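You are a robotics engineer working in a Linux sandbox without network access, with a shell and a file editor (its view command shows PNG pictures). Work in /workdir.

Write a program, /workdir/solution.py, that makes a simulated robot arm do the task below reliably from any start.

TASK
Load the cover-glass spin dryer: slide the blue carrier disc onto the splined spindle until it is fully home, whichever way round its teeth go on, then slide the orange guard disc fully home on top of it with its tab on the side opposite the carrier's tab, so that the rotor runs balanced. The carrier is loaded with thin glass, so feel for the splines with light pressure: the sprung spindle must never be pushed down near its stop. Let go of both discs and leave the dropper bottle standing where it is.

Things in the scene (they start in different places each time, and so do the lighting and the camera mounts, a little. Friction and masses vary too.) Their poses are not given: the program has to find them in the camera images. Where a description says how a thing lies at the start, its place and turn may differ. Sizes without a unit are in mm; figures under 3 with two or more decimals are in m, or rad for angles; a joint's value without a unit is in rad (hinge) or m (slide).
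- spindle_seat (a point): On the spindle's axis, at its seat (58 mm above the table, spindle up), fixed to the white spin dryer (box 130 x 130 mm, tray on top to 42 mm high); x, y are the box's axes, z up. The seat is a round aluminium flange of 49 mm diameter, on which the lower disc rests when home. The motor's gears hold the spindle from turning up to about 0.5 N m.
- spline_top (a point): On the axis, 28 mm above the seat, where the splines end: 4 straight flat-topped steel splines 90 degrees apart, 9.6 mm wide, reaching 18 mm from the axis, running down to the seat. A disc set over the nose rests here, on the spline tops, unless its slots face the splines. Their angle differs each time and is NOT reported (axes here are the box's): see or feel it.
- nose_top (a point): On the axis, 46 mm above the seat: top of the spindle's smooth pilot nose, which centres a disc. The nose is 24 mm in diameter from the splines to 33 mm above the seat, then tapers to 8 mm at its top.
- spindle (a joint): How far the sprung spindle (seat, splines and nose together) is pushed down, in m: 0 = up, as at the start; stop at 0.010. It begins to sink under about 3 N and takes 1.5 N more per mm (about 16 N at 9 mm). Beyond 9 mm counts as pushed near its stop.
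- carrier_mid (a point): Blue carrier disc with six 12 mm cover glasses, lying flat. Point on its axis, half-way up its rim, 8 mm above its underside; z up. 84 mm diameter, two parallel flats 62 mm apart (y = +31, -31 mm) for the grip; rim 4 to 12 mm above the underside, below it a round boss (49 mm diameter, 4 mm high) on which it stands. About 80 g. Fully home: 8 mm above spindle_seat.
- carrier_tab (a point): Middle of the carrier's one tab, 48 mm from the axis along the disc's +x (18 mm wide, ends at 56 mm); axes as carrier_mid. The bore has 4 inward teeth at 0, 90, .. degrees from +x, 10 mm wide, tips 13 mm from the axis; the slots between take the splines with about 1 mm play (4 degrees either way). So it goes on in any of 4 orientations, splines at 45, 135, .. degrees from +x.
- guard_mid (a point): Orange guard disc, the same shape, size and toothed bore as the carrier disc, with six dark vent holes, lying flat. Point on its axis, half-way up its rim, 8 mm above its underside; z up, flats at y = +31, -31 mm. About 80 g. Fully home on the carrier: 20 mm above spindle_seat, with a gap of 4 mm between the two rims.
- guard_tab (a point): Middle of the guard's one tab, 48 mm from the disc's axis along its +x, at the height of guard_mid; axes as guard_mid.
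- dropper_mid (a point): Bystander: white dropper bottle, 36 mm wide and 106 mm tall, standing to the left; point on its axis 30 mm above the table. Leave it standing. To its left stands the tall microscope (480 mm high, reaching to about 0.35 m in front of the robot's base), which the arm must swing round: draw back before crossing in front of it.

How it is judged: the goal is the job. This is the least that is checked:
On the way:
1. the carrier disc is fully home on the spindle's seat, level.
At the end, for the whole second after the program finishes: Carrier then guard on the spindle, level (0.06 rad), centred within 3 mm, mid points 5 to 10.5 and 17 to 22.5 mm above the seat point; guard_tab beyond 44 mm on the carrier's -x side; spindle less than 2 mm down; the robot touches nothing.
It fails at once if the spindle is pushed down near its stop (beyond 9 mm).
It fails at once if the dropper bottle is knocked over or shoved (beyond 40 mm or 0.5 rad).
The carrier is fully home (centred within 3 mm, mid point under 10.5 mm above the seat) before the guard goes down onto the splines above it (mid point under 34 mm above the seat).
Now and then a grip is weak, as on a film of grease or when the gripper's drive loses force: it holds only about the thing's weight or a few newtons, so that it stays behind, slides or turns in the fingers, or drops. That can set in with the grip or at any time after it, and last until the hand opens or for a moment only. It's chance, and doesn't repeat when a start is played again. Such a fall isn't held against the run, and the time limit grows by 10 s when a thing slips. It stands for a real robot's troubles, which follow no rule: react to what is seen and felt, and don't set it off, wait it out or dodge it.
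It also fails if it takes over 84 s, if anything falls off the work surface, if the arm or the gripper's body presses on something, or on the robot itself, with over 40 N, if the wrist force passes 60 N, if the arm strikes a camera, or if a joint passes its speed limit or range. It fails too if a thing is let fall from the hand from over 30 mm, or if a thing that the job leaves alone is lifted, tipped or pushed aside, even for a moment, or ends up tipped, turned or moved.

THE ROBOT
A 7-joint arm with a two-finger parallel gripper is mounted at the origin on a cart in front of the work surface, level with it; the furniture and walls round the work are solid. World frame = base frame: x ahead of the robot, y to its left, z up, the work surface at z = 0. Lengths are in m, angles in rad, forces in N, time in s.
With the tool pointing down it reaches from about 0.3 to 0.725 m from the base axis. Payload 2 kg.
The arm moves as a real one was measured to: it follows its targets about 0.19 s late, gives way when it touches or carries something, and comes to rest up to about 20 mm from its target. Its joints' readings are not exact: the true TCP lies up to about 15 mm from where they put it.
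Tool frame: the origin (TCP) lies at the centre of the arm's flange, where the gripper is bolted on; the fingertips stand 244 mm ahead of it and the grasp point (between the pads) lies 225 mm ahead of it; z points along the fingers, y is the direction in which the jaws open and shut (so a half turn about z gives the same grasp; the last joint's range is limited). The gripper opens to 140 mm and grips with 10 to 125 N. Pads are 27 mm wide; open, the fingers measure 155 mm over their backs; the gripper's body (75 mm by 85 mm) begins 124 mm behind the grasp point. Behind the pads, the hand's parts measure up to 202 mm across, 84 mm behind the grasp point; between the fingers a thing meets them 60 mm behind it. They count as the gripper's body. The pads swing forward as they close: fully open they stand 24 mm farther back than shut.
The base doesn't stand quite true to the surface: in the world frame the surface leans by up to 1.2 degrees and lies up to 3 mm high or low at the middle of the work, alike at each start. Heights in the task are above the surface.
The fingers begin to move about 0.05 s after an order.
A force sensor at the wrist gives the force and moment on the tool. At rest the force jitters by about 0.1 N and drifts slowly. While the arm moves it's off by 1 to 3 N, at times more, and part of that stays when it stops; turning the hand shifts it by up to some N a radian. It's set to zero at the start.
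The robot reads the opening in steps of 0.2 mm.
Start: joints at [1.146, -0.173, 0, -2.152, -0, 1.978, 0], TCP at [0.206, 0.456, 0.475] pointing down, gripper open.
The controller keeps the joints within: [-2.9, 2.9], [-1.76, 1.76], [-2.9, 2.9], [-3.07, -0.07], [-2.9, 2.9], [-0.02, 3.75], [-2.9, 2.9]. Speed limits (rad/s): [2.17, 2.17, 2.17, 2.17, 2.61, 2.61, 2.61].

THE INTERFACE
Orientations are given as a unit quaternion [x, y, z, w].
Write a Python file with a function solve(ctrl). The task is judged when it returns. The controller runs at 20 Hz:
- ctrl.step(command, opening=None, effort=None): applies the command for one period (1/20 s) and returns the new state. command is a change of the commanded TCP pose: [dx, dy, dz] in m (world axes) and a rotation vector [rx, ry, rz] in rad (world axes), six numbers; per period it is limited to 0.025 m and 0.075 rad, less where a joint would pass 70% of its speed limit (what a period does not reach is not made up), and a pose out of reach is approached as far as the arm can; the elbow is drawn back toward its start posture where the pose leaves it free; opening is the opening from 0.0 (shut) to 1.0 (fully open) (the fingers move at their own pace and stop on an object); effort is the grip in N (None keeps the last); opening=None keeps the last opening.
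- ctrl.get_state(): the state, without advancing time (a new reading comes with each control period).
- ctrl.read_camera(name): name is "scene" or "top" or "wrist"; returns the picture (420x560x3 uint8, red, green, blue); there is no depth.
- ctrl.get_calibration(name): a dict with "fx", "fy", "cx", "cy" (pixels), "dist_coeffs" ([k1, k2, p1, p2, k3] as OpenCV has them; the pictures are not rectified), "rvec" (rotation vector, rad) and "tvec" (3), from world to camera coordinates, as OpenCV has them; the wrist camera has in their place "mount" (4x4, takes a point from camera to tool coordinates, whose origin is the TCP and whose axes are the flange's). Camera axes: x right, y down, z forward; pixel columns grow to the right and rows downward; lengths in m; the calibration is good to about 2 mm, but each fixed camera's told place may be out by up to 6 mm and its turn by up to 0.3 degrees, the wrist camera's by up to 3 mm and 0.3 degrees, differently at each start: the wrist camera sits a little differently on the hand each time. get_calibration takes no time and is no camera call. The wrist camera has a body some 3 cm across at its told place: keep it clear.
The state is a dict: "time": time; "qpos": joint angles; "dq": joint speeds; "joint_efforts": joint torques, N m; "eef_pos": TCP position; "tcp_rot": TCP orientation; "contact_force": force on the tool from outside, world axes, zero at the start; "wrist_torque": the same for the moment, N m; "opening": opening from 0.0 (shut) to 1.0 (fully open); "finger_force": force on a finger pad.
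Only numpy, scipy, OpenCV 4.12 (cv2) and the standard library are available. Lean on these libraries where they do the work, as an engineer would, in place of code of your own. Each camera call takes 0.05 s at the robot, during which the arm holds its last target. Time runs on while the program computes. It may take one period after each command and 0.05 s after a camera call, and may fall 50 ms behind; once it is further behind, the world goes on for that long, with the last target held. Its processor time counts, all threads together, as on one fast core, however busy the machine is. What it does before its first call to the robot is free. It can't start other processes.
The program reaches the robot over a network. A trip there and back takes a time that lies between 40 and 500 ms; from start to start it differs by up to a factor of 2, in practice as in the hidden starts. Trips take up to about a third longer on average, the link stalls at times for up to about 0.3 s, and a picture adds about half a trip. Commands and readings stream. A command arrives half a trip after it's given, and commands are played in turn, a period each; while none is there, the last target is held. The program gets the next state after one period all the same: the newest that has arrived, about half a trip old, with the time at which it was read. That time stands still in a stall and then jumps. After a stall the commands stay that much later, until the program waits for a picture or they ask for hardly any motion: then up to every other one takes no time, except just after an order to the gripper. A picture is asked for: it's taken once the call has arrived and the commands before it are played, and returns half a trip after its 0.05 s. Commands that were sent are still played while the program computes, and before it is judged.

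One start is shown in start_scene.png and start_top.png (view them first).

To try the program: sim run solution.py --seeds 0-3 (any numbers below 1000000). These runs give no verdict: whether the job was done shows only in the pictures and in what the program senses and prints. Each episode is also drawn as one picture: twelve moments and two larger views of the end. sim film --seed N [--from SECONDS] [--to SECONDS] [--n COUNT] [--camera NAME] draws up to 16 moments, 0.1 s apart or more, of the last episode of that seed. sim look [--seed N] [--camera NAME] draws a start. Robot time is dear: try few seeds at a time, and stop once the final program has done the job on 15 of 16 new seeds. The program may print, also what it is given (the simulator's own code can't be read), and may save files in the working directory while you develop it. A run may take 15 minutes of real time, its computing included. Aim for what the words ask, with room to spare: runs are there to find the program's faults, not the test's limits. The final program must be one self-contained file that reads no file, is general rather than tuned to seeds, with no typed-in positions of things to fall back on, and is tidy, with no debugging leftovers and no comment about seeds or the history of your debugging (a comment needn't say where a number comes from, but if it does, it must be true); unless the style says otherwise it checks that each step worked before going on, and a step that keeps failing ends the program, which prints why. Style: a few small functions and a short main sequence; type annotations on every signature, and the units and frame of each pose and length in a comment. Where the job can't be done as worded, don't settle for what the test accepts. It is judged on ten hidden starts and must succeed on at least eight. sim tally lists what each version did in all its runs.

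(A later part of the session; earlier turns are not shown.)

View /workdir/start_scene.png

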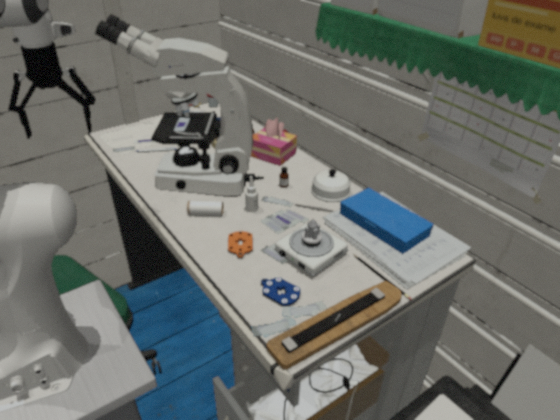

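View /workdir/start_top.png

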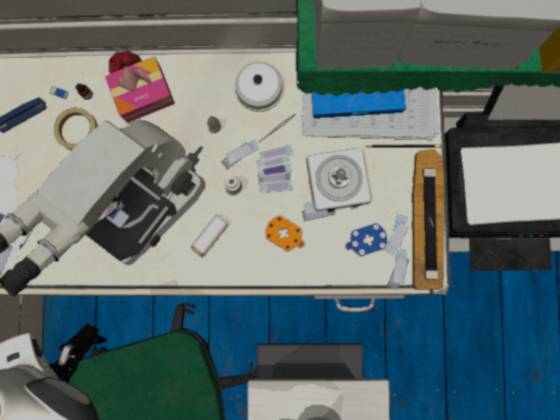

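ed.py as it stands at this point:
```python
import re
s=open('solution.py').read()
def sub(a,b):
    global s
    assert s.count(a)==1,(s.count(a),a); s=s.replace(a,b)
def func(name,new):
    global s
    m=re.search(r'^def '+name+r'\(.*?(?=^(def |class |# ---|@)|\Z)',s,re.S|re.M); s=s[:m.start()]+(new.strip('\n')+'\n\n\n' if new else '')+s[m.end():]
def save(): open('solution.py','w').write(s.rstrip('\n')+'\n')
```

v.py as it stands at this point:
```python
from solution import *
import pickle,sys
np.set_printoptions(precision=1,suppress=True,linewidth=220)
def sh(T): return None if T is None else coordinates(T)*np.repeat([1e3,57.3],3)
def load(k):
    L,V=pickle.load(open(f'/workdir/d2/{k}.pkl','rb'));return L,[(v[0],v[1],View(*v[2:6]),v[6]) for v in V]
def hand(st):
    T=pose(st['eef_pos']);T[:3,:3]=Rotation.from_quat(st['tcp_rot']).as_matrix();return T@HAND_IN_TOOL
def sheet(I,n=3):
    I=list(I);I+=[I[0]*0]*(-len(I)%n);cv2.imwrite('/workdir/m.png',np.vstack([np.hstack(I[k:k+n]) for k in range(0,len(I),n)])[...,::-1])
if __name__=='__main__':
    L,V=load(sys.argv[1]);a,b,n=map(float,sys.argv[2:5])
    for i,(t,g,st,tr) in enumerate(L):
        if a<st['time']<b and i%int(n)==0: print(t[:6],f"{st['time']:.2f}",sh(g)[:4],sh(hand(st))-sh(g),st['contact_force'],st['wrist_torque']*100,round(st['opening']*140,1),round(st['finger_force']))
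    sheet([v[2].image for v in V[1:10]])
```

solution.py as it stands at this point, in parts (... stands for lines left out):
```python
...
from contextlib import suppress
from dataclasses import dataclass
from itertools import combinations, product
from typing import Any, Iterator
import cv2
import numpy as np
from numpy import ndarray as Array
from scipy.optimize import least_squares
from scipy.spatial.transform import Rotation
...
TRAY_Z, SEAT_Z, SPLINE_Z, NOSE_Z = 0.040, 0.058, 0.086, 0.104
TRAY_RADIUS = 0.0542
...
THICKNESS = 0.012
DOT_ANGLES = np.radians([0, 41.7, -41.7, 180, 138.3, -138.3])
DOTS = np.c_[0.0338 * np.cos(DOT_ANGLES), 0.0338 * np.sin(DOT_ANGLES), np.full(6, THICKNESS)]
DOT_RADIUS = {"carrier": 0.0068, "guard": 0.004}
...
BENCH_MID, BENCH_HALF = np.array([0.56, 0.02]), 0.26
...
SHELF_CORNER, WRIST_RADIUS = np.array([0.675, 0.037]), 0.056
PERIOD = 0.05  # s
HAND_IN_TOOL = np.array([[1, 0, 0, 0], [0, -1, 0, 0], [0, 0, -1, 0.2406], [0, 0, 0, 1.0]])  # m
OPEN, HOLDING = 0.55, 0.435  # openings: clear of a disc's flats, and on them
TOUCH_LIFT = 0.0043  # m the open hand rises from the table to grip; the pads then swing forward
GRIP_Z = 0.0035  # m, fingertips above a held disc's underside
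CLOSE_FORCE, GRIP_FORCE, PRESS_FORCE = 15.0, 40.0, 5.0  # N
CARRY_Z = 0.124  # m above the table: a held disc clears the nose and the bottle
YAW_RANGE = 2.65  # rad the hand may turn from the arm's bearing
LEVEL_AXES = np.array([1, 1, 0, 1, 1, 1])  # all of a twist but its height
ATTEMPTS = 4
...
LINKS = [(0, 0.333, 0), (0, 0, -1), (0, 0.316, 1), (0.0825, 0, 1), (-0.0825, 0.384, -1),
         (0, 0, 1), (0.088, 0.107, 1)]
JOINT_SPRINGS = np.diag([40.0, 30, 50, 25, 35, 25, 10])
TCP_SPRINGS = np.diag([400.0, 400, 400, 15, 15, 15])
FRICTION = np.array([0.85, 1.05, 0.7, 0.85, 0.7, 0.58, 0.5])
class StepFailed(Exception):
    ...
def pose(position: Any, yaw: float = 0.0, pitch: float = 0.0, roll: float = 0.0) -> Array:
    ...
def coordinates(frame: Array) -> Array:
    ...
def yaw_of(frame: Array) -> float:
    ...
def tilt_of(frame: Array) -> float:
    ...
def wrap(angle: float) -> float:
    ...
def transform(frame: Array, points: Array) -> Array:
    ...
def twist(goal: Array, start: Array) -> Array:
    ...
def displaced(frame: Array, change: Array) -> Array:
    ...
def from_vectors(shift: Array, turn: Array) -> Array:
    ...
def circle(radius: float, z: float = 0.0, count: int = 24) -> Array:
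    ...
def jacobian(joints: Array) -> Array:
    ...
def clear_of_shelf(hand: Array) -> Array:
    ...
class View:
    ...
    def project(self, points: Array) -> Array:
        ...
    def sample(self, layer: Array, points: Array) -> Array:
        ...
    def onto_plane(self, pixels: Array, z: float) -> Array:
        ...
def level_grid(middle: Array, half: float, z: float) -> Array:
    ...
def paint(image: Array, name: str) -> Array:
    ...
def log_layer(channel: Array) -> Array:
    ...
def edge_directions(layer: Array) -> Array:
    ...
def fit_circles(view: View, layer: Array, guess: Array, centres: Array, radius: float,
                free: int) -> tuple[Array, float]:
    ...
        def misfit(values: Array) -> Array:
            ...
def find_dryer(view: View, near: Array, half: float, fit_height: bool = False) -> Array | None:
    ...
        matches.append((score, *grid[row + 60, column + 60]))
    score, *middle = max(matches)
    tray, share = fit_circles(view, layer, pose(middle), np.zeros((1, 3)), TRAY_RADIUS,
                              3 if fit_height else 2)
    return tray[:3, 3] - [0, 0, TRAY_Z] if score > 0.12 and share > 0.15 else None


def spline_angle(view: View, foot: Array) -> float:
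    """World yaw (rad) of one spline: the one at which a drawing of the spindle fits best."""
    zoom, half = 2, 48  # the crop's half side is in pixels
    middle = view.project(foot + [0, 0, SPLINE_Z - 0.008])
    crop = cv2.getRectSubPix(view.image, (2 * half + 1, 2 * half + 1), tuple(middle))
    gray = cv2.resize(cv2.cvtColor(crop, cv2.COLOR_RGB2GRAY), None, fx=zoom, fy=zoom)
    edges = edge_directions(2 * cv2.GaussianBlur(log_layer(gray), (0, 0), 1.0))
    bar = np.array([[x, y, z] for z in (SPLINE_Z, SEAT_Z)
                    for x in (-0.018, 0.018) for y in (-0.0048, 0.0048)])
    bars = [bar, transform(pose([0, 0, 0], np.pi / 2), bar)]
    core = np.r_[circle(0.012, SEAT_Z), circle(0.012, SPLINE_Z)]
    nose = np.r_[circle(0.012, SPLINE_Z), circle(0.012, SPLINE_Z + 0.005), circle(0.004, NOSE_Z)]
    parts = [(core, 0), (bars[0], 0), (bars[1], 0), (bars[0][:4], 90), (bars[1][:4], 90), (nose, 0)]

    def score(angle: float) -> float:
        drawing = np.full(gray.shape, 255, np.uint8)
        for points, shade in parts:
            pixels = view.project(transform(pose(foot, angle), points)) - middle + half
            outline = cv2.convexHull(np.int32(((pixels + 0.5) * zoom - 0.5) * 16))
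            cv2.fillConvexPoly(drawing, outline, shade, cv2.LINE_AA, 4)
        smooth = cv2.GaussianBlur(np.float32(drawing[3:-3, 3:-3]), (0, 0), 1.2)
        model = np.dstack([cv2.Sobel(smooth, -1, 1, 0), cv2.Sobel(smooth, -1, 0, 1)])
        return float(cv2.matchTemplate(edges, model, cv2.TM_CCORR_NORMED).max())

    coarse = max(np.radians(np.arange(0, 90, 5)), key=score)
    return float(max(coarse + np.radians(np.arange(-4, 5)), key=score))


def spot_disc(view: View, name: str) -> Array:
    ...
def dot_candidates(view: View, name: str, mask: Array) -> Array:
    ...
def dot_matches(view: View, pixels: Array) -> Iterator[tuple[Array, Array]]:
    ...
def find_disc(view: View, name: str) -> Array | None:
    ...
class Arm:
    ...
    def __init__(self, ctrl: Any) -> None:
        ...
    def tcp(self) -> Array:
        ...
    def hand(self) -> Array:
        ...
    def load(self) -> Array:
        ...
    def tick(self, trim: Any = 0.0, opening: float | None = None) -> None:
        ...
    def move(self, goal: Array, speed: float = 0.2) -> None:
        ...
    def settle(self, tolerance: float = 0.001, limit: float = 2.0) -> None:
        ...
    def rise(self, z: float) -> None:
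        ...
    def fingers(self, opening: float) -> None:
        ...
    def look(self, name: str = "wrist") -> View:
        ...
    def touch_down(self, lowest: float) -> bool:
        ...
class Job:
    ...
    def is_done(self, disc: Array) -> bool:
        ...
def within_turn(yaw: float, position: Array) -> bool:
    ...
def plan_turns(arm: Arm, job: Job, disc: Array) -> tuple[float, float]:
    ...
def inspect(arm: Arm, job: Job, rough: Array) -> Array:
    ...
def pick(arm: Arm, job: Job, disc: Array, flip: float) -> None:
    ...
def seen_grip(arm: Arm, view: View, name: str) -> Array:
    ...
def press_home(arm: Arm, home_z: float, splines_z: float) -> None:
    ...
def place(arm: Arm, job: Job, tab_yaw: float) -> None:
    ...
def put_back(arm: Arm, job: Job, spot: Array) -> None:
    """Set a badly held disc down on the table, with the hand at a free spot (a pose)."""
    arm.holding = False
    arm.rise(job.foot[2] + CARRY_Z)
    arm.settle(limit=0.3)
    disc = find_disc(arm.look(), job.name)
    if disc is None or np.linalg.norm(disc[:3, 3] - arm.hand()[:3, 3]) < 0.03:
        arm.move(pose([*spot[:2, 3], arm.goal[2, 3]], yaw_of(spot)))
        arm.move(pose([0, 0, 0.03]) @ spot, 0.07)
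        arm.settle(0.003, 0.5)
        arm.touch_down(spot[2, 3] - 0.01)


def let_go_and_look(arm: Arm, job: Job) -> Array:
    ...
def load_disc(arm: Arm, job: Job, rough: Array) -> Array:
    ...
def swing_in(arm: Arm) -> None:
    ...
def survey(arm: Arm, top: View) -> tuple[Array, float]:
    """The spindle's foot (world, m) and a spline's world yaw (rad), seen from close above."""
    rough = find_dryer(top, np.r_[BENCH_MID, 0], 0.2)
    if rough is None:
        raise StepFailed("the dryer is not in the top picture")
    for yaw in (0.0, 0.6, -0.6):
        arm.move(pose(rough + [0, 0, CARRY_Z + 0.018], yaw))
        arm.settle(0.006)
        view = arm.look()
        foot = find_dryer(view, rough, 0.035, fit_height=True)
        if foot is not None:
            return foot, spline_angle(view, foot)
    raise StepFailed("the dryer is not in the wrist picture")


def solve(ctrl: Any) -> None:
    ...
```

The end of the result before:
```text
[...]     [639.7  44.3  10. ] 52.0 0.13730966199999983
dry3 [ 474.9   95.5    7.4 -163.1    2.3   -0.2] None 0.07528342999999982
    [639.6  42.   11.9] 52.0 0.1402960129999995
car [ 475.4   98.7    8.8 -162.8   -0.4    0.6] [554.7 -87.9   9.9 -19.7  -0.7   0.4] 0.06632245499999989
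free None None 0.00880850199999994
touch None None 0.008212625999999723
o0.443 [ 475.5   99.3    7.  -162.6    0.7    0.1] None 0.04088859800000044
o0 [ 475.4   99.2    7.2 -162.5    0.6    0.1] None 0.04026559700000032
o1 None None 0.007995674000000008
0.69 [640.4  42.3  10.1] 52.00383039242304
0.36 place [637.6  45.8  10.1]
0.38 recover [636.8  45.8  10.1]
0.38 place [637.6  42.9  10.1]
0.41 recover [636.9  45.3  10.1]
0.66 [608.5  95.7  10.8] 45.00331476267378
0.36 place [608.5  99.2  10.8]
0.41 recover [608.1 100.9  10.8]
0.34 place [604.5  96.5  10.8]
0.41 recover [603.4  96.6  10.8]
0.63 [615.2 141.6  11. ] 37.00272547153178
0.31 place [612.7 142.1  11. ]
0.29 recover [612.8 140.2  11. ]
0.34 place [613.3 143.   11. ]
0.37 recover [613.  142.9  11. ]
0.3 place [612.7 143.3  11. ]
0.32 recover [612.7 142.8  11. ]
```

```bash
cd /workdir; python3 - <<'E'
from ed import *
sub('''    arm.holding = False
    arm.rise(job.foot[2] + CARRY_Z)''','''    arm.holding = False
    arm.rise(job.foot[2] + CARRY_Z + 0.03)  # it may hang low''')
save()
E
cat > inj.py <<'E'

_s2=solve
def solve(ctrl):
    k=int(abs(ctrl.get_calibration('top')['tvec'][0])*1e7);G=globals()
    ang,drop,nth=PLAN.get(k,(0,None,0));sa=G['spline_angle'];G['spline_angle']=lambda v,f: sa(v,f)+np.radians(ang)
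    print('inject',ang,drop,nth)
    S=dict(n=0,left=None,foot=None,on=False);pl=G['place'];t0=Arm.tick
    def place_(arm,job,t):
        S['n']+=1;S['foot']=job.foot;S['on']=S['n']==nth;return pl(arm,job,t)
    G['place']=place_
    def tick(s,trim=0.,opening=None):
        if S['on'] and s.holding and S['left'] is None and drop(np.linalg.norm(s.hand()[:2,3]-S['foot'][:2]),s.hand()[2,3]-S['foot'][2]): S['left']=4;print('drop at',s.state['time'])
        if S['left'] is not None and S['left']>=0: opening=.5 if S['left'] else 0.;S['left']-=1
        t0(s,trim,opening)
    Arm.tick=tick;_s2(ctrl)
E
cat > plan.py <<'E'
PLAN={842975:(15,None,0),512159:(-35,None,0),535476:(12,lambda d,z:d<.004,1),885399:(0,lambda d,z:z>.04,1),924962:(0,lambda d,z:d<.07,2)}
E
cat solution.py wrap.py plan.py inj.py > dev.py; sim run dev.py --seeds 9,21,12,17,14 | grep -v -e plan_turns
```

```text
seed 9: ran (53.53 s, 0.35 s of it while the program computed)
  peaks (forces smoothed over 0.04 s; joint_speed as a share of its limit): {'wrist_N': 8.54, 'joint_speed': 0.6}
  printed:
    inject 15 None 0
    id 842975
    2.2 find_dryer [642.7  54.5   0. ] 
    4.5 find_dryer [644.7  44.8  11.7] 
    4.5 survey [644.7  44.8  11.7] 89.0 
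    6.8 inspect [ 586.  -146.2    6.8  108.1   -0.8   -1. ] 
    11.8 pick  [ 586.3 -146.6   10.4  -71.8   -0.1    0.1]
    13.0 seen_grip [  -3.2    1.3   -2.9 -179.8   -0.4   -0.9] 
    15.0 seen_grip [  -3.3    1.3   -2.9 -179.8   -0.7   -0.9] 
    15.0 find_dryer [646.2  46.2  11.7] 
    29.0 press_home  dz -0.0 hand [647.5  47.2  72.7  33.6  -2.9  -2.2] maxF 4.8 n 200
    31.7 let_go_and_look [ 643.8   45.3   68.9 -146.9   -0.3    0.6] 
    33.8 inspect [488.3 139.6  10.  149.8  -0.9  -1.9] 
    38.8 pick  [488.2 139.5  13.7 -30.2  -0.    0. ]
    40.0 seen_grip [  -2.6    1.3   -3.5 -179.9   -0.7   -1.4] 
    44.1 seen_grip [  -2.3    1.3   -3.6 -179.8   -0.4   -1.2] 
    44.1 find_dryer [645.3  42.3  11.7] 
    49.6 press_home  dz -1.4 hand [ 641.7   43.    84.  -152.5    3.3    0.6] maxF 3.6 n 75
    52.1 let_go_and_look [645.   42.2  81.1  28.2  -2.6  -1.4] 
    Both discs are home, with their tabs opposite.
seed 21: ran (70.94 s, 0.42 s of it while the program computed)
  peaks (forces smoothed over 0.04 s; joint_speed as a share of its limit): {'wrist_N': 9.23, 'joint_speed': 0.57}
  printed:
    inject -35 None 0
    id 512159
    2.2 find_dryer [638.8  84.    0. ] 
    5.0 find_dryer [641.8  70.5  10. ] 
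    5.0 survey [641.8  70.5  10. ] 4.0 
    7.3 inspect [464.5  74.7   6.5  76.8  -0.4  -1.3] 
    13.1 pick  [464.6  75.1  12.8  76.9  -0.   -0. ]
    carrier: the disc slipped out of the fingers
    15.2 let_go_and_look [460.1  75.7   6.5  77.1  -0.5  -0.8] 
    20.0 pick  [460.7  75.3  12.8  77.2   0.   -0.1]
    21.1 seen_grip [ 2.1  0.3 -3.7  0.2  0.3 -0.3] 
    22.8 seen_grip [ 2.2  0.3 -3.9  0.2  0.2 -0.4] 
    22.8 find_dryer [641.8  70.4  10. ] 
    29.3 press_home  dz 19.4 hand [642.1  69.6  91.3  52.   -2.   -1.6] maxF 4.5 n 111
    31.2 let_go_and_look [642.2  70.   97.4  52.    0.3  -0.2] 
    34.8 pick  [642.4  70.2 102.1  52.   -0.9  -1.5]
    35.6 seen_grip [ 0.2  0.5 -4.5  0.1  1.1  1.1] 
    36.2 seen_grip [ 0.2  0.5 -4.6  0.1  1.   1.2] 
    36.2 find_dryer [641.8  70.5  10. ] 
    47.9 press_home  dz 1.8 hand [641.2  70.3  74.4  -7.8  -1.2  -1.1] maxF 5.0 n 200
    50.4 let_go_and_look [642.5  70.4  68.6  -7.7  -0.5   1.1] 
    53.4 inspect [ 641.1 -120.2    8.8  -57.2   -2.7    0.4] 
    59.1 pick  [ 641.3 -120.2   11.4  122.9    0.    -0. ]
    60.2 seen_grip [   2.9    0.2   -2.3 -180.    -1.7    0.2] 
    63.4 seen_grip [   2.9    0.2   -2.8 -180.    -1.7    0. ] 
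    63.4 find_dryer [642.5  70.9  10. ] 
    67.1 press_home  dz 0.5 hand [638.9  71.2  83.2  -7.7  -1.7  -0. ] maxF 3.2 n 59
    69.5 let_go_and_look [641.7  70.1  81.8 172.5  -0.5  -0.7] 
    Both discs are home, with their tabs opposite.
seed 12: ran (34.49 s, 0.36 s of it while the program computed)
  peaks (forces smoothed over 0.04 s; joint_speed as a share of its limit): {'wrist_N': 9.06, 'joint_speed': 0.64}
  printed:
    inject 12 <function <lambda> at 0x7f6a751f8180> 1
    id 535476
    2.2 find_dryer [615.3 155.    0. ] 
    5.6 find_dryer [624.7 144.8  12.3] 
    5.6 survey [624.7 144.8  12.3] 30.0 
    8.2 inspect [521.  -80.5   6.1  65.8   0.2  -0.7] 
    13.6 pick  [521.2 -80.1  10.5  65.8  -0.1  -0. ]
    14.8 seen_grip [ 3.9 -0.5 -1.9 -0.   0.3 -0.4] 
    drop at 16.4333
    carrier: the disc slipped out of the fingers
    18.1 let_go_and_look [624.7 142.5  71.   62.3   0.   -0.8] 
    19.6 inspect [475.6  96.9  10.1 -73.8  -2.    1. ] 
    24.6 pick  [476.   96.7  12.9 106.3   0.   -0.1]
    25.7 seen_grip [  3.4  -0.6  -2.4 179.9  -0.9   0.8] 
    27.4 seen_grip [  3.4  -0.6  -2.7 179.9  -0.9   1. ] 
    27.4 find_dryer [625.2 143.9  12.3] 
    31.0 press_home  dz -0.1 hand [622.7 141.2  84.9  62.2  -0.9   0.9] maxF 3.8 n 56
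    33.1 let_go_and_look [ 624.   142.9   82.3 -117.8   -0.7    0.9] 
    Both discs are home, with their tabs opposite.
seed 17: ran (54.53 s, 0.35 s of it while the program computed)
  peaks (forces smoothed over 0.04 s; joint_speed as a share of its limit): {'wrist_N': 11.14, 'joint_speed': 0.58}
  printed:
    inject 0 <function <lambda> at 0x7f25f0ff0220> 1
    id 885399
    2.2 find_dryer [557.7  11.3   0. ] 
    4.8 find_dryer [571.5   2.4   8.8] 
    4.8 survey [571.5   2.4   8.8] 14.0 
    8.0 inspect [ 447.8 -150.7    5.2   88.1    1.3   -1. ] 
    13.3 pick  [ 448.1 -149.     8.3   88.1   -0.2   -0. ]
    drop at 14.0167
    carrier: the disc is not seen in the hand
    15.5 put_back  
    16.7 let_go_and_look [ 485.9 -162.     4.4   78.2    0.8   -1. ] 
    18.0 inspect [ 486.  -161.     5.3   78.2    0.8   -0.7] 
    22.7 pick  [ 486.4 -161.3    9.8   78.1    0.    -0.1]
    24.0 seen_grip [ 2.7 -0.4 -3.   0.1  0.7 -0.8] 
    26.0 seen_grip [ 2.7 -0.4 -3.   0.2  0.5 -0.6] 
    26.0 find_dryer [571.7   0.9   8.8] 
    31.1 press_home  dz 1.3 hand [570.6  -2.1  71.1  58.6  -0.6   0.3] maxF 2.5 n 68
    33.7 let_go_and_look [572.4  -1.   67.5  58.9   0.   -0.7] 
    36.1 inspect [ 408.3  185.3   12.1 -105.    -1.7    1. ] 
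    42.8 pick  [408.1 185.9  13.6  75.    0.   -0.1]
    44.0 seen_grip [  1.2  -0.4  -2.6 179.8   0.1   0.2] 
    46.3 seen_grip [  1.2  -0.4  -2.6 179.7   0.1   0.5] 
    46.3 find_dryer [571.9  -2.    8.8] 
    50.8 press_home  dz 0.6 hand [570.1  -1.9  82.1  59.3  -0.1   0.4] maxF 3.8 n 55
    53.1 let_go_and_look [ 571.6   -1.8   79.6 -121.1   -0.7    0.5] 
    Both discs are home, with their tabs opposite.
seed 14: ran (44.43 s, 0.3 s of it while the program computed)
  peaks (forces smoothed over 0.04 s; joint_speed as a share of its limit): {'wrist_N': 8.14, 'joint_speed': 0.6}
  printed:
    inject 0 None 0
    id 919356
    2.2 find_dryer [633.   65.3   0. ] 
    5.0 find_dryer [645.6  50.8  10.3] 
    5.0 survey [645.6  50.8  10.3] 70.0 
    7.4 inspect [ 622.1 -133.5    6.8   63.5    0.4   -0.7] 
    12.7 pick  [ 622.1 -133.    11.    63.5   -0.1    0. ]
    13.9 seen_grip [ 4.   0.5 -2.7  0.   0.9 -0.7] 
    15.9 seen_grip [ 4.2  0.5 -3.  -0.   0.4 -0.6] 
    15.9 find_dryer [643.5  53.6  10.3] 
    21.1 press_home  dz 0.4 hand [644.6  49.9  71.7 114.9   1.   -2.4] maxF 3.6 n 68
    23.7 let_go_and_look [642.5  51.9  68.8 114.8   1.9  -1.2] 
    25.5 inspect [494.7 -25.5   7.2 108.3   1.8  -1.3] 
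    30.7 pick  [494.7 -24.8  11.1 108.4  -0.1  -0.1]
    31.9 seen_grip [ 2.9  0.4 -4.   0.1  1.1 -0.9] 
    36.1 seen_grip [ 2.6  0.3 -3.9  0.2  1.4 -0.8] 
    36.1 find_dryer [645.4  48.5  10.3] 
    40.4 press_home  dz 0.5 hand [643.   51.2  84.7 -65.4  -2.    2.4] maxF 2.4 n 54
    43.0 let_go_and_look [644.8  48.   80.1 -65.1   0.6   1.3] 
    Both discs are home, with their tabs opposite.
seed 9 drawn, picture: /workdir/pics/film_36_9.png
seed 12 drawn, picture: /workdir/pics/film_36_12.png
seed 14 drawn, picture: /workdir/pics/film_36_14.png
seed 17 drawn, picture: /workdir/pics/film_36_17.png
seed 21 drawn, picture: /workdir/pics/film_36_21.png
5 run
```

```bash
cd /workdir; python3 v.py 512159 24.5 30.3 3;echo; python3 v.py 512159 38 48 6; echo; python3 v.py 842975 18 29.2 4
```

```text
press_ 24.59 [640.6  68.6 105.1  48.8] [-0.4 -0.   5.7 -0.1 -1.4 -1.7] [ 0.2  0.  -0.7] [-6.6 11.9  0.9] 60.6 22
press_ 24.74 [640.6  68.6 102.1  48.8] [-0.3 -0.1  5.7 -0.2 -1.4 -1.7] [-0.  -0.1 -1.1] [-6.5 11.3  1.8] 60.6 22
press_ 24.89 [640.6  68.6  99.1  48.8] [-0.3 -0.2  5.7 -0.2 -1.4 -1.7] [ 0.5  0.1 -0.8] [-8.  13.2  0.7] 60.6 22
press_ 25.03 [640.6  68.6  96.1  48.8] [-0.3 -0.1  5.9 -0.2 -1.4 -1.7] [0.4 0.1 0.3] [-6.8 11.3  0. ] 60.6 22
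press_ 25.19 [640.6  68.6  94.1  48.8] [ 0.3  0.1  7.3 -0.1 -1.5 -1.8] [ 0.  -0.3  1.7] [-5.7 29.   1.2] 60.6 22
press_ 25.33 [640.6  68.6  92.7  48.8] [ 0.5  0.2  8.2 -0.1 -1.6 -1.8] [-0.5 -0.   2.5] [-4.6 32.6  1. ] 60.6 22
press_ 25.48 [640.6  68.6  91.7  48.8] [ 0.6  0.3  8.8 -0.1 -1.6 -1.8] [-0.3 -0.3  2.5] [-3.5 30.1  2.7] 60.9 22
press_ 25.64 [640.6  68.6  90.6  48.8] [ 0.7  0.4  9.1 -0.1 -1.7 -1.9] [-0.2  0.   2.8] [-1.5 28.4  1.2] 60.9 22
press_ 25.79 [640.6  68.6  89.6  48.8] [ 0.8  0.5  9.2 -0.1 -1.7 -1.9] [-0.1 -0.   2.3] [ 1.4 26.7  0.9] 60.9 22
press_ 25.94 [640.6  68.6  88.5  48.8] [ 0.9  0.6  9.3 -0.1 -1.7 -1.9] [-0.5  0.5  2.7] [ 1.8 26.   0.7] 60.9 22
press_ 26.08 [640.6  68.6  87.4  48.8] [ 0.9  0.6  9.4 -0.1 -1.7 -1.9] [-0.2  0.2  2.7] [ 3.8 26.5  1.2] 60.9 22
press_ 26.24 [640.6  68.6  86.4  48.8] [ 1.   0.7  9.2 -0.1 -1.7 -1.9] [-0.1  0.2  2.6] [ 4.6 26.   0.7] 60.9 22
press_ 26.38 [640.6  68.6  85.4  49.4] [ 1.   0.7  9.3 -0.7 -1.7 -1.9] [-0.2  0.1  2.8] [ 4.5 26.3  1.2] 60.9 22
press_ 26.54 [640.6  68.6  84.4  51.2] [ 1.   0.7  9.2 -2.5 -1.7 -1.9] [-0.1 -0.   2.8] [-3.8 21.9 -0.2] 60.9 22
press_ 26.68 [640.6  68.6  83.4  52.4] [ 1.3  0.7  9.3 -2.7 -1.7 -1.9] [-0.3  0.2  2.4] [-1.2 19.  -1.3] 60.9 22
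press_ 26.84 [640.6  68.6  82.1  52.4] [ 1.5  0.8  9.9 -1.1 -1.7 -2. ] [-0.1  0.6  3.6] [ 1.4 26.2  0.1] 59.7 48
press_ 26.98 [640.6  68.6  81.6  52.4] [ 1.5  0.9 10.3 -0.5 -1.7 -2. ] [-0.2  0.4  3.6] [-0.9 27.7 -0.3] 59.7 48
press_ 27.14 [640.6  68.6  81.2  52.4] [ 1.5  1.  10.4 -0.4 -1.8 -2. ] [-0.4  0.2  4.2] [ 1.7 30.7 -0. ] 59.7 48
press_ 27.29 [640.6  68.6  81.1  52.4] [ 1.5  1.  10.4 -0.4 -1.8 -2. ] [-0.   0.2  4.2] [-0.1 32.6  0. ] 59.7 48
press_ 27.44 [640.6  68.6  81.   52.4] [ 1.5  1.  10.5 -0.4 -1.8 -2. ] [-0.2  0.1  4.5] [ 0.4 33.4 -0.1] 59.7 48
press_ 27.58 [640.6  68.6  81.   52.4] [ 1.5  1.  10.4 -0.4 -1.8 -2. ] [-0.4  0.1  4.2] [ 0.9 33.6  0.4] 59.7 48
press_ 27.74 [640.6  68.6  80.9  52.4] [ 1.5  1.  10.5 -0.4 -1.8 -2. ] [-0.1  0.1  4.3] [ 0.4 32.9  0.3] 59.7 48
press_ 27.88 [640.6  68.6  80.9  52.4] [ 1.5  1.  10.5 -0.4 -1.8 -2. ] [-0.4  0.1  4.2] [ 1.7 33.3  0.2] 59.7 48
press_ 28.04 [640.6  68.6  80.8  52.4] [ 1.5  1.  10.6 -0.4 -1.8 -2. ] [-0.4  0.   4.2] [ 1.4 33.3  0.2] 59.7 48
press_ 28.19 [640.6  68.6  80.7  52.4] [ 1.5  1.  10.7 -0.4 -1.8 -2. ] [-0.4  0.   4.2] [ 1.8 34.   0.5] 59.7 48
press_ 28.33 [640.6  68.6  80.7  52.4] [ 1.5  1.  10.7 -0.4 -1.8 -2. ] [-0.4  0.1  4.3] [ 3.1 33.4  0.5] 59.7 48
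press_ 28.49 [640.6  68.6  80.7  52.4] [ 1.5  1.  10.7 -0.4 -1.8 -2. ] [-0.4 -0.1  4.4] [ 2.2 34.2  0. ] 59.7 48
press_ 28.63 [640.6  68.6  80.7  52.4] [ 1.5  1.  10.6 -0.4 -1.8 -2. ] [-0.4  0.1  4.4] [ 2.8 34.   0.3] 59.7 48
press_ 28.78 [640.6  68.6  80.7  52.4] [ 1.5  1.  10.6 -0.4 -1.8 -2. ] [-0.4  0.   4.2] [ 2.6 34.2 -0. ] 59.7 48
press_ 28.94 [640.6  68.6  80.7  52.4] [ 1.5  1.  10.6 -0.4 -1.8 -2. ] [-0.4  0.1  4.4] [ 2.9 33.7  0.2] 59.7 48
press_ 29.09 [640.6  68.6  80.7  52.4] [ 1.5  1.  10.7 -0.4 -1.8 -2. ] [-0.2  0.1  4.1] [ 2.8 33.4  0.5] 59.7 48
press_ 29.24 [640.6  68.6  80.7  52.4] [ 1.5  1.  10.7 -0.4 -1.8 -2. ] [-0.4  0.1  4.3] [ 3.2 34.1  0.6] 59.7 48
place 29.38 [642.1  69.6  91.3  52. ] [-0.  -0.   0.   0.  -1.8 -2. ] [-0.2  0.1  4.1] [ 3.1 33.8  1. ] 59.7 48
place 29.54 [642.1  69.6  91.3  52. ] [ 0.2  0.   0.9  0.  -1.7 -2. ] [-1.6 -0.6  3.2] [-15.   78.9   1.8] 59.7 48
place 29.69 [642.1  69.6  91.3  52. ] [ 0.2  0.1  1.6  0.  -1.7 -2. ] [-0.4 -0.3  0.4] [-24.   36.6   1.4] 59.7 48
place 29.84 [642.1  69.6  91.3  52. ] [ 0.1  0.1  1.5  0.  -1.7 -2. ] [ 0.5 -0.   0.2] [-6.7 11.3  1.2] 75.9 0
place 29.99 [642.1  69.6  91.3  52. ] [ 0.2  0.1  1.5  0.  -1.7 -2. ] [0.3 0.2 0.1] [-6.8 12.1  1. ] 77.1 0
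place 30.14 [642.1  69.6  91.3  52. ] [ 0.2  0.1  1.5  0.  -1.7 -2. ] [ 0.2  0.  -0. ] [-8.  12.1  0.5] 77.1 0
let_go 30.29 [642.1  69.6  92.8  52. ] [ 0.2  0.1  0.   0.  -1.7 -1.9] [ 0.5  0.2 -0.1] [-7.3 12.2  0.1] 77.1 0

press_ 38.07 [641.9  70.  116.8  48.9] [ 0.2  0.6  5.   0.2 -0.2 -0.3] [ 0.4 -0.1 -0.5] [-4.8 12.6  0.9] 59.3 47
press_ 38.36 [641.9  70.  111.   48.9] [ 0.1  0.4  7.8  0.2 -0.2 -0.3] [ 0.9 -0.  -1. ] [-5.  11.   0.9] 59.3 47
press_ 38.66 [641.9  70.  105.   48.9] [-0.1 -0.   7.3  0.2 -0.2 -0.3] [ 0.7 -0.  -0.9] [-4.9 11.8  0.8] 59.3 47
press_ 38.97 [641.9  70.   99.1  48.9] [-0.1  0.   7.1  0.1 -0.2 -0.3] [ 0.7  0.1 -0.7] [-4.9 12.7  0.8] 59.3 47
press_ 39.27 [641.9  70.   94.4  48.9] [ 0.5  0.   8.   0.1 -0.2 -0.4] [ 0.2 -0.4  2.6] [-12.8  32.6   2.2] 59.3 47
press_ 39.56 [641.9  70.   92.5  48.9] [ 0.6 -0.   9.7  0.1 -0.3 -0.4] [-0.4 -0.3  3.1] [-3.4 42.9  2.1] 59.3 47
press_ 39.86 [641.9  70.   91.4  50.7] [ 0.6 -0.  10.3 -1.7 -0.3 -0.4] [-0.5 -0.1  3.9] [-2.4 48.4  2.1] 59.3 47
press_ 40.17 [641.9  70.   91.   54.3] [ 0.7  0.  10.4 -3.9 -0.3 -0.4] [-1.2 -0.3  4.1] [-3.8 52.8  0.3] 59.3 47
press_ 40.47 [641.9  70.   91.1  57.9] [ 0.6  0.1 10.  -4.1 -0.3 -0.5] [-1.3  0.1  4.9] [-6.2 60.3 -0.8] 59.3 47
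press_ 40.76 [641.9  70.   91.6  60.3] [ 0.6  0.1  9.4 -3.1 -0.3 -0.5] [-1.1 -0.   4.6] [-7.5 63.8  0.5] 59.3 47
press_ 41.07 [641.9  70.   92.2  56.7] [ 0.6  0.1  8.8  2.5 -0.3 -0.5] [-1.   0.1  4.9] [-3.7 64.7  0.4] 59.3 47
press_ 41.37 [641.9  70.   92.8  53.1] [ 0.6  0.1  8.2  3.  -0.3 -0.4] [-0.9 -0.1  4.5] [-19.   55.2   2.8] 59.3 47
press_ 41.67 [641.9  70.   93.   49.5] [ 0.6  0.1  8.   3.  -0.4 -0.3] [-0.7 -0.4  4.6] [-28.7  47.2   2.7] 59.3 47
press_ 41.97 [641.9  70.   93.4  45.9] [ 0.6 -0.1  7.6  3.  -0.5 -0.3] [-0.5 -0.   4.8] [-12.2  58.7   2.7] 59.3 47
press_ 42.27 [641.8  70.   94.1  42.3] [ 0.7 -0.1  6.9  3.  -0.5 -0.3] [-1.6 -0.1  5. ] [-15.5  85.6   2.6] 59.3 47
press_ 42.57 [641.6  70.   94.8  38.7] [ 1.  -0.2  6.3  3.1 -0.5 -0.3] [-2.  -0.3  4.7] [-15.8 105.7   4.1] 59.3 47
press_ 42.87 [641.1  70.   95.2  35.1] [ 1.3 -0.2  6.3  3.1 -0.5 -0.2] [-1.1 -0.4  3.9] [-13.   75.7   3.3] 59.3 47
press_ 43.16 [641.1  70.   94.2  31.5] [ 1.2 -0.3  7.7  3.2 -0.5 -0.2] [-1.  -0.4  3.1] [-9.8 61.8  2.8] 59.3 47
press_ 43.47 [641.1  70.   93.1  27.9] [ 1.3 -0.3  8.9  3.  -0.6 -0.2] [-0.7 -0.3  3.1] [-8.4 58.7  1.7] 59.3 47
press_ 43.77 [641.1  70.   91.7  24.3] [ 1.3 -0.4 10.3  3.  -0.6 -0.1] [-0.7 -0.1  2.9] [-8.2 56.2  2.3] 59.3 47
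press_ 44.07 [641.1  70.   90.5  20.7] [ 1.1 -0.4 11.   3.  -0.6 -0.1] [-0.8 -0.3  3.7] [-6.8 57.   2.3] 59.3 47
press_ 44.36 [641.1  70.   90.1  17.1] [ 1.  -0.4 11.2  3.1 -0.7 -0. ] [-0.8 -0.6  4.1] [-6.6 66.4  2.8] 59.3 47
press_ 44.65 [641.1  70.   90.3  13.5] [ 1.  -0.4 10.9  3.2 -0.7 -0. ] [-1.1 -0.3  4.4] [-7.5 72.9  2.3] 59.3 47
press_ 44.97 [641.1  70.   90.4   9.9] [ 1.  -0.5 10.8  3.  -0.8  0. ] [-1.2 -0.9  4.2] [-9.5 80.6  2.4] 59.3 47
press_ 45.26 [641.   70.   90.6   6.3] [ 1.  -0.5 10.6  3.1 -0.8  0.1] [-0.8 -1.5  4.4] [-10.1  64.5   4.1] 59.3 47
press_ 45.56 [641.   70.   90.3   2.7] [ 1.  -0.6 11.   3.1 -0.8  0.2] [-1.  -0.6  3.7] [-13.6  58.6   1.6] 59.3 47
press_ 45.87 [641.   70.   90.1  -0.9] [ 0.9 -0.6 11.   3.  -0.8  0.2] [-0.4 -1.1  4.3] [-13.4  65.8   1.9] 59.3 47
press_ 46.16 [641.   70.   90.1  -4.5] [ 0.8 -0.6 10.8  3.1 -0.8  0.3] [-1.2 -0.8  4.4] [-13.2  63.5   2.5] 59.3 47
press_ 46.47 [641.   70.   89.3  -7.5] [ 0.4 -0.4 10.3  2.4 -0.7  0.3] [ 0.1 -0.6 -0.1] [ 3.4 11.4  1.9] 59.3 47
press_ 46.77 [641.   70.   83.4  -7.5] [-0.7  0.7  7.2 -0.1 -0.2  0.2] [-0.  -0.5 -0.5] [10.2 10.1  2.6] 59.3 47
press_ 47.05 [641.   70.   77.5  -7.5] [ 0.1  0.3  8.  -0.3 -0.2  0.2] [-0.4 -0.7 -1. ] [13.5 16.2  3.4] 59.3 47
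press_ 47.37 [641.   70.   71.7  -7.5] [ 0.   0.2  7.8 -0.3 -0.1  0.1] [-0.2  0.2 -0.5] [28.7 21.7  2.2] 59.3 47
press_ 47.67 [641.   70.   65.9  -7.5] [ 0.1  0.3  8.6 -0.3 -0.1  0.1] [-1.  -0.3  2.3] [28.7 49.7  4.2] 59.3 47
place 47.97 [641.2  70.3  74.4  -7.8] [ 0.   0.  -0.3  0.  -0.2  0.1] [-1.3 -0.4  3.1] [25.5 57.6  4.3] 59.3 47

press_ 18.12 [647.6  43.   93.2 -46.2] [-0.5 -0.2  7.8 -0.2 -2.9  2.9] [-2.5 -0.5  1.3] [23.1 43.3  3.5] 59.5 45
press_ 18.31 [647.6  43.   91.8 -46.2] [-0.2 -0.5  9.  -0.2 -3.   2.9] [-2.6 -0.3  2.4] [20.5 51.1  3.2] 59.5 45
press_ 18.51 [647.6  43.   90.8 -46.2] [-0.2 -0.4  9.5 -0.2 -2.9  3. ] [-2.9 -0.6  2.7] [ 9.5 52.9  3.2] 59.5 45
press_ 18.71 [647.6  43.   90.2 -46.8] [-0.2 -0.4  9.8  0.4 -2.9  3.1] [-2.8 -0.5  3. ] [19.4 57.7  3.3] 59.5 45
press_ 18.91 [647.6  43.   89.8 -49.2] [-0.2 -0.4 10.   2.8 -3.1  3. ] [-2.9 -0.2  3.4] [23.1 59.7  4.1] 59.5 46
press_ 19.11 [647.6  43.   89.8 -51.6] [-0.1 -0.6 10.   3.5 -2.9  3.1] [-2.7 -0.9  3.4] [ 6.5 54.3  4. ] 59.5 46
press_ 19.32 [647.6  43.   89.5 -54. ] [ 0.1 -1.1 10.3  3.5 -2.9  3.3] [-2.5 -1.   3.2] [-3.7 52.3  3.5] 59.5 46
press_ 19.51 [647.6  43.   89.2 -56.4] [ 0.  -1.4 10.4  3.7 -2.8  3.4] [-2.6 -0.8  3.5] [-4.4 54.   4.7] 59.5 46
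press_ 19.72 [647.6  43.   89.1 -57.6] [-0.1 -1.5 10.3  2.4 -2.7  3.6] [-3.  -0.8  3.4] [-7.7 55.6  5.3] 59.5 46
press_ 19.92 [647.6  43.   89.  -55.2] [-0.3 -1.6 10.2 -1.8 -2.6  3.7] [-3.1 -1.3  3.3] [-13.5  59.4   2.6] 59.5 46
press_ 20.12 [647.6  43.   88.6 -52.8] [-0.3 -1.5 10.6 -3.4 -2.6  3.6] [-3.2 -0.7  3.1] [ 0.6 69.5  2.4] 59.5 46
press_ 20.31 [647.6  43.   88.2 -50.4] [-0.3 -1.5 11.  -3.7 -2.7  3.5] [-3.   0.2  3.6] [34.2 58.3  2.3] 59.5 46
press_ 20.51 [647.6  43.   88.1 -48. ] [-0.1 -1.2 11.1 -3.8 -2.8  3.4] [-3.  -0.   3.7] [40.4 62.   2.3] 59.5 46
press_ 20.70 [647.6  43.   88.3 -45.6] [-0.2 -0.7 10.9 -3.9 -2.9  3.3] [-2.8  0.4  3.9] [36.  71.5 -0.4] 59.5 46
press_ 20.86 [647.6  43.   88.6 -43.2] [ 0.  -0.6 10.6 -4.4 -3.   3.2] [-2.8 -0.9  4.3] [ 1.3 58.6  0.6] 59.5 46
press_ 21.11 [647.6  43.   89.1 -40.8] [ 0.2 -0.5 10.3 -4.1 -3.1  3. ] [-3.  -0.5  3.9] [22.4 60.9  1.4] 59.5 46
press_ 21.31 [647.6  43.   89.2 -38.4] [ 0.3 -0.4 10.1 -4.6 -3.2  2.9] [-3.  -0.9  4.1] [15.  60.9  0.9] 59.5 46
press_ 21.51 [647.6  43.   89.8 -36. ] [ 0.3 -0.2  9.6 -4.6 -3.3  2.7] [-2.9 -0.9  4.1] [ 5.6 60.6  1.4] 59.5 46
press_ 21.70 [647.6  43.   90.2 -33.6] [ 0.3  0.   9.2 -4.7 -3.3  2.6] [-2.7 -1.   4.5] [ 1.8 61.4  1.6] 59.5 46
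press_ 21.92 [647.6  43.   90.9 -31.2] [ 0.3  0.3  8.4 -4.5 -3.4  2.5] [-2.7 -0.9  4.5] [ 3.4 60.   1.2] 59.5 46
press_ 22.12 [647.6  43.   91.7 -28.8] [ 0.4  0.5  7.7 -4.6 -3.4  2.3] [-2.6 -0.9  4.6] [ 2.  59.1  1.1] 59.5 46
press_ 22.31 [647.6  43.   92.5 -26.4] [ 0.6  0.7  7.1 -4.7 -3.5  2.2] [-3.2 -1.2  4.2] [-1.2 74.1  2. ] 59.5 46
press_ 22.50 [647.6  43.   92.9 -24. ] [ 0.8  0.8  6.9 -4.8 -3.5  2.1] [-2.9 -0.8  3.9] [-4.3 79.6  1.5] 59.5 46
press_ 22.71 [647.6  43.   93.1 -21.6] [ 1.1  0.8  7.  -4.7 -3.6  2. ] [-3.  -1.7  3.5] [-2.3 73.2  0.9] 59.5 46
press_ 22.91 [647.6  43.   93.2 -19.2] [ 1.1  1.   6.8 -4.7 -3.6  1.8] [-3.  -1.4  3.4] [-2.3 68.7  2.2] 59.5 46
press_ 23.11 [647.6  43.   93.2 -16.8] [ 1.1  1.2  6.9 -4.7 -3.6  1.7] [-3.  -1.5  3.8] [-2.1 68.4  2.1] 59.5 46
press_ 23.31 [647.6  43.   93.2 -14.4] [ 1.1  1.4  6.9 -4.7 -3.6  1.5] [-2.6 -1.   3.9] [-1.  67.5  1. ] 59.5 46
press_ 23.52 [647.6  43.   93.2 -12. ] [ 1.   1.6  6.9 -4.6 -3.6  1.4] [-2.3 -1.2  3.7] [ 0.4 64.4  1.2] 59.5 46
press_ 23.71 [647.6  43.   93.3  -9.6] [ 1.   1.8  6.8 -4.6 -3.6  1.2] [-2.3 -1.2  3.6] [ 2.6 60.3  2. ] 59.5 46
press_ 23.92 [647.6  43.   93.2  -7.2] [ 1.   2.   6.8 -4.5 -3.6  1.1] [-2.3 -0.9  3.7] [ 4.5 54.4  2.2] 59.5 46
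press_ 24.11 [647.6  43.   93.3  -4.8] [ 1.   2.2  6.8 -4.6 -3.6  0.9] [-2.  -1.1  3.3] [ 6.2 47.8  2.9] 59.5 46
press_ 24.31 [647.6  43.   93.1  -2.4] [ 1.   2.4  7.  -4.6 -3.6  0.8] [-1.8 -0.7  3.9] [10.7 48.6  1.5] 59.5 46
press_ 24.52 [647.6  43.   93.   -0. ] [ 1.1  2.7  7.1 -4.5 -3.6  0.6] [-1.6 -0.8  3.6] [12.4 49.7  2. ] 59.5 46
press_ 24.71 [647.6  43.   92.9   2.4] [ 1.1  2.8  7.2 -4.6 -3.6  0.5] [-1.9 -0.4  3.8] [15.1 56.   1.4] 59.5 46
press_ 24.91 [647.6  43.   92.9   4.8] [ 1.1  3.   7.2 -4.6 -3.6  0.3] [-2.5 -0.4  3.4] [15.9 67.7  1.8] 59.5 46
press_ 25.12 [647.6  43.   92.8   7.2] [ 1.   3.1  7.4 -4.4 -3.6  0.2] [-3.1 -0.2  3.5] [17.1 80.   1.8] 59.5 46
press_ 25.32 [647.6  43.   92.6   9.6] [ 1.   3.3  7.5 -4.4 -3.5 -0. ] [-3.  -0.4  3.7] [19.3 92.2  2. ] 59.5 46
press_ 25.51 [647.6  43.   92.6  12. ] [ 1.   3.5  7.5 -4.5 -3.5 -0.2] [-3.  -0.6  3.6] [22.2 95.9  2.2] 59.5 46
press_ 25.71 [647.6  43.   92.5  14.4] [ 0.9  3.6  7.5 -4.5 -3.4 -0.3] [-2.4 -0.4  3.6] [26.7 91.2  2.2] 59.5 46
press_ 25.91 [647.6  43.   92.5  16.8] [ 0.9  3.7  7.5 -4.5 -3.4 -0.5] [-2.7 -0.2  3.3] [23.7 88.6  2.7] 59.5 46
press_ 26.07 [647.6  43.   92.3  19.2] [ 0.9  3.4  7.7 -4.9 -3.3 -0.6] [-2.3 -0.3  3.5] [18.7 76.3  1.9] 59.5 46
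press_ 26.31 [647.6  43.   92.1  21.6] [ 1.1  2.3  7.9 -4.4 -3.3 -0.8] [-1.2 -0.6  3. ] [ 9.4 44.4  2.9] 59.5 46
press_ 26.51 [647.6  43.   91.4  24. ] [ 1.2  2.3  8.7 -4.8 -3.2 -0.9] [-1.2 -0.2  2.6] [15.8 44.2  2. ] 59.5 45
press_ 26.70 [647.6  43.   90.4  26.4] [ 1.2  2.5  9.6 -5.  -3.2 -1.1] [-1.4 -0.6  2.1] [18.5 40.   3.2] 59.5 45
press_ 26.92 [647.6  43.   89.3  28.8] [ 1.1  2.8 10.3 -4.8 -3.1 -1.2] [-1.4 -0.   2.9] [28.6 43.7  2.2] 59.5 45
press_ 27.11 [647.6  43.   88.9  31.2] [ 1.   3.  10.4 -4.9 -3.  -1.4] [-0.9 -0.1  3.3] [33.1 46.9  2.1] 59.5 45
press_ 27.31 [647.6  43.   88.5  33.6] [ 0.7  3.1 10.1 -4.8 -2.9 -1.5] [-1.   0.1 -0. ] [16.6 24.6  2.4] 59.5 45
press_ 27.52 [647.8  43.   85.   33.6] [-0.3  3.2  7.3 -2.3 -2.7 -1.5] [-0.4  0.4 -1. ] [38.  14.9  1.3] 59.5 45
press_ 27.71 [647.8  43.   81.3  33.6] [-0.5  3.7  8.5 -0.5 -2.6 -1.6] [-0.6  1.  -0.9] [50.7 25.2  2.4] 59.5 45
press_ 27.91 [647.8  43.   77.8  33.6] [-0.5  3.9 10.3 -0.1 -2.6 -1.6] [-0.7  1.1 -0.7] [59.1 26.9  0.9] 59.5 45
press_ 28.12 [647.8  43.   74.4  33.6] [-0.5  4.  10.  -0.1 -2.6 -1.6] [-1.   0.8 -0.7] [51.  20.5  0.2] 59.5 45
press_ 28.31 [647.9  43.   71.   33.6] [-0.5  4.1  9.8 -0.1 -2.6 -1.5] [-0.   1.  -0.4] [47.7  8.8 -0.4] 59.5 45
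press_ 28.51 [648.2  43.   68.   33.6] [-0.8  4.2  9.6 -0.1 -2.5 -1.5] [ 0.1  0.7 -0.3] [45.2 -0.3 -1. ] 59.5 45
press_ 28.71 [648.4  43.   64.5  33.6] [-1.   4.2  9.9 -0.  -2.3 -1.4] [ 0.   1.  -0.5] [51.8  2.7 -0.6] 59.5 45
press_ 28.91 [648.5  43.   62.2  33.6] [-0.9  4.2 10.4 -0.  -2.2 -1.3] [-1.6  0.9  2.5] [53.8 64.2 -0.8] 59.5 45
place 29.11 [647.5  47.2  72.7  33.6] [-0.  -0.  -0.5  0.  -2.1 -1.3] [-1.3  1.3  3.1] [61.5 64.5 -0.3] 59.5 46
```

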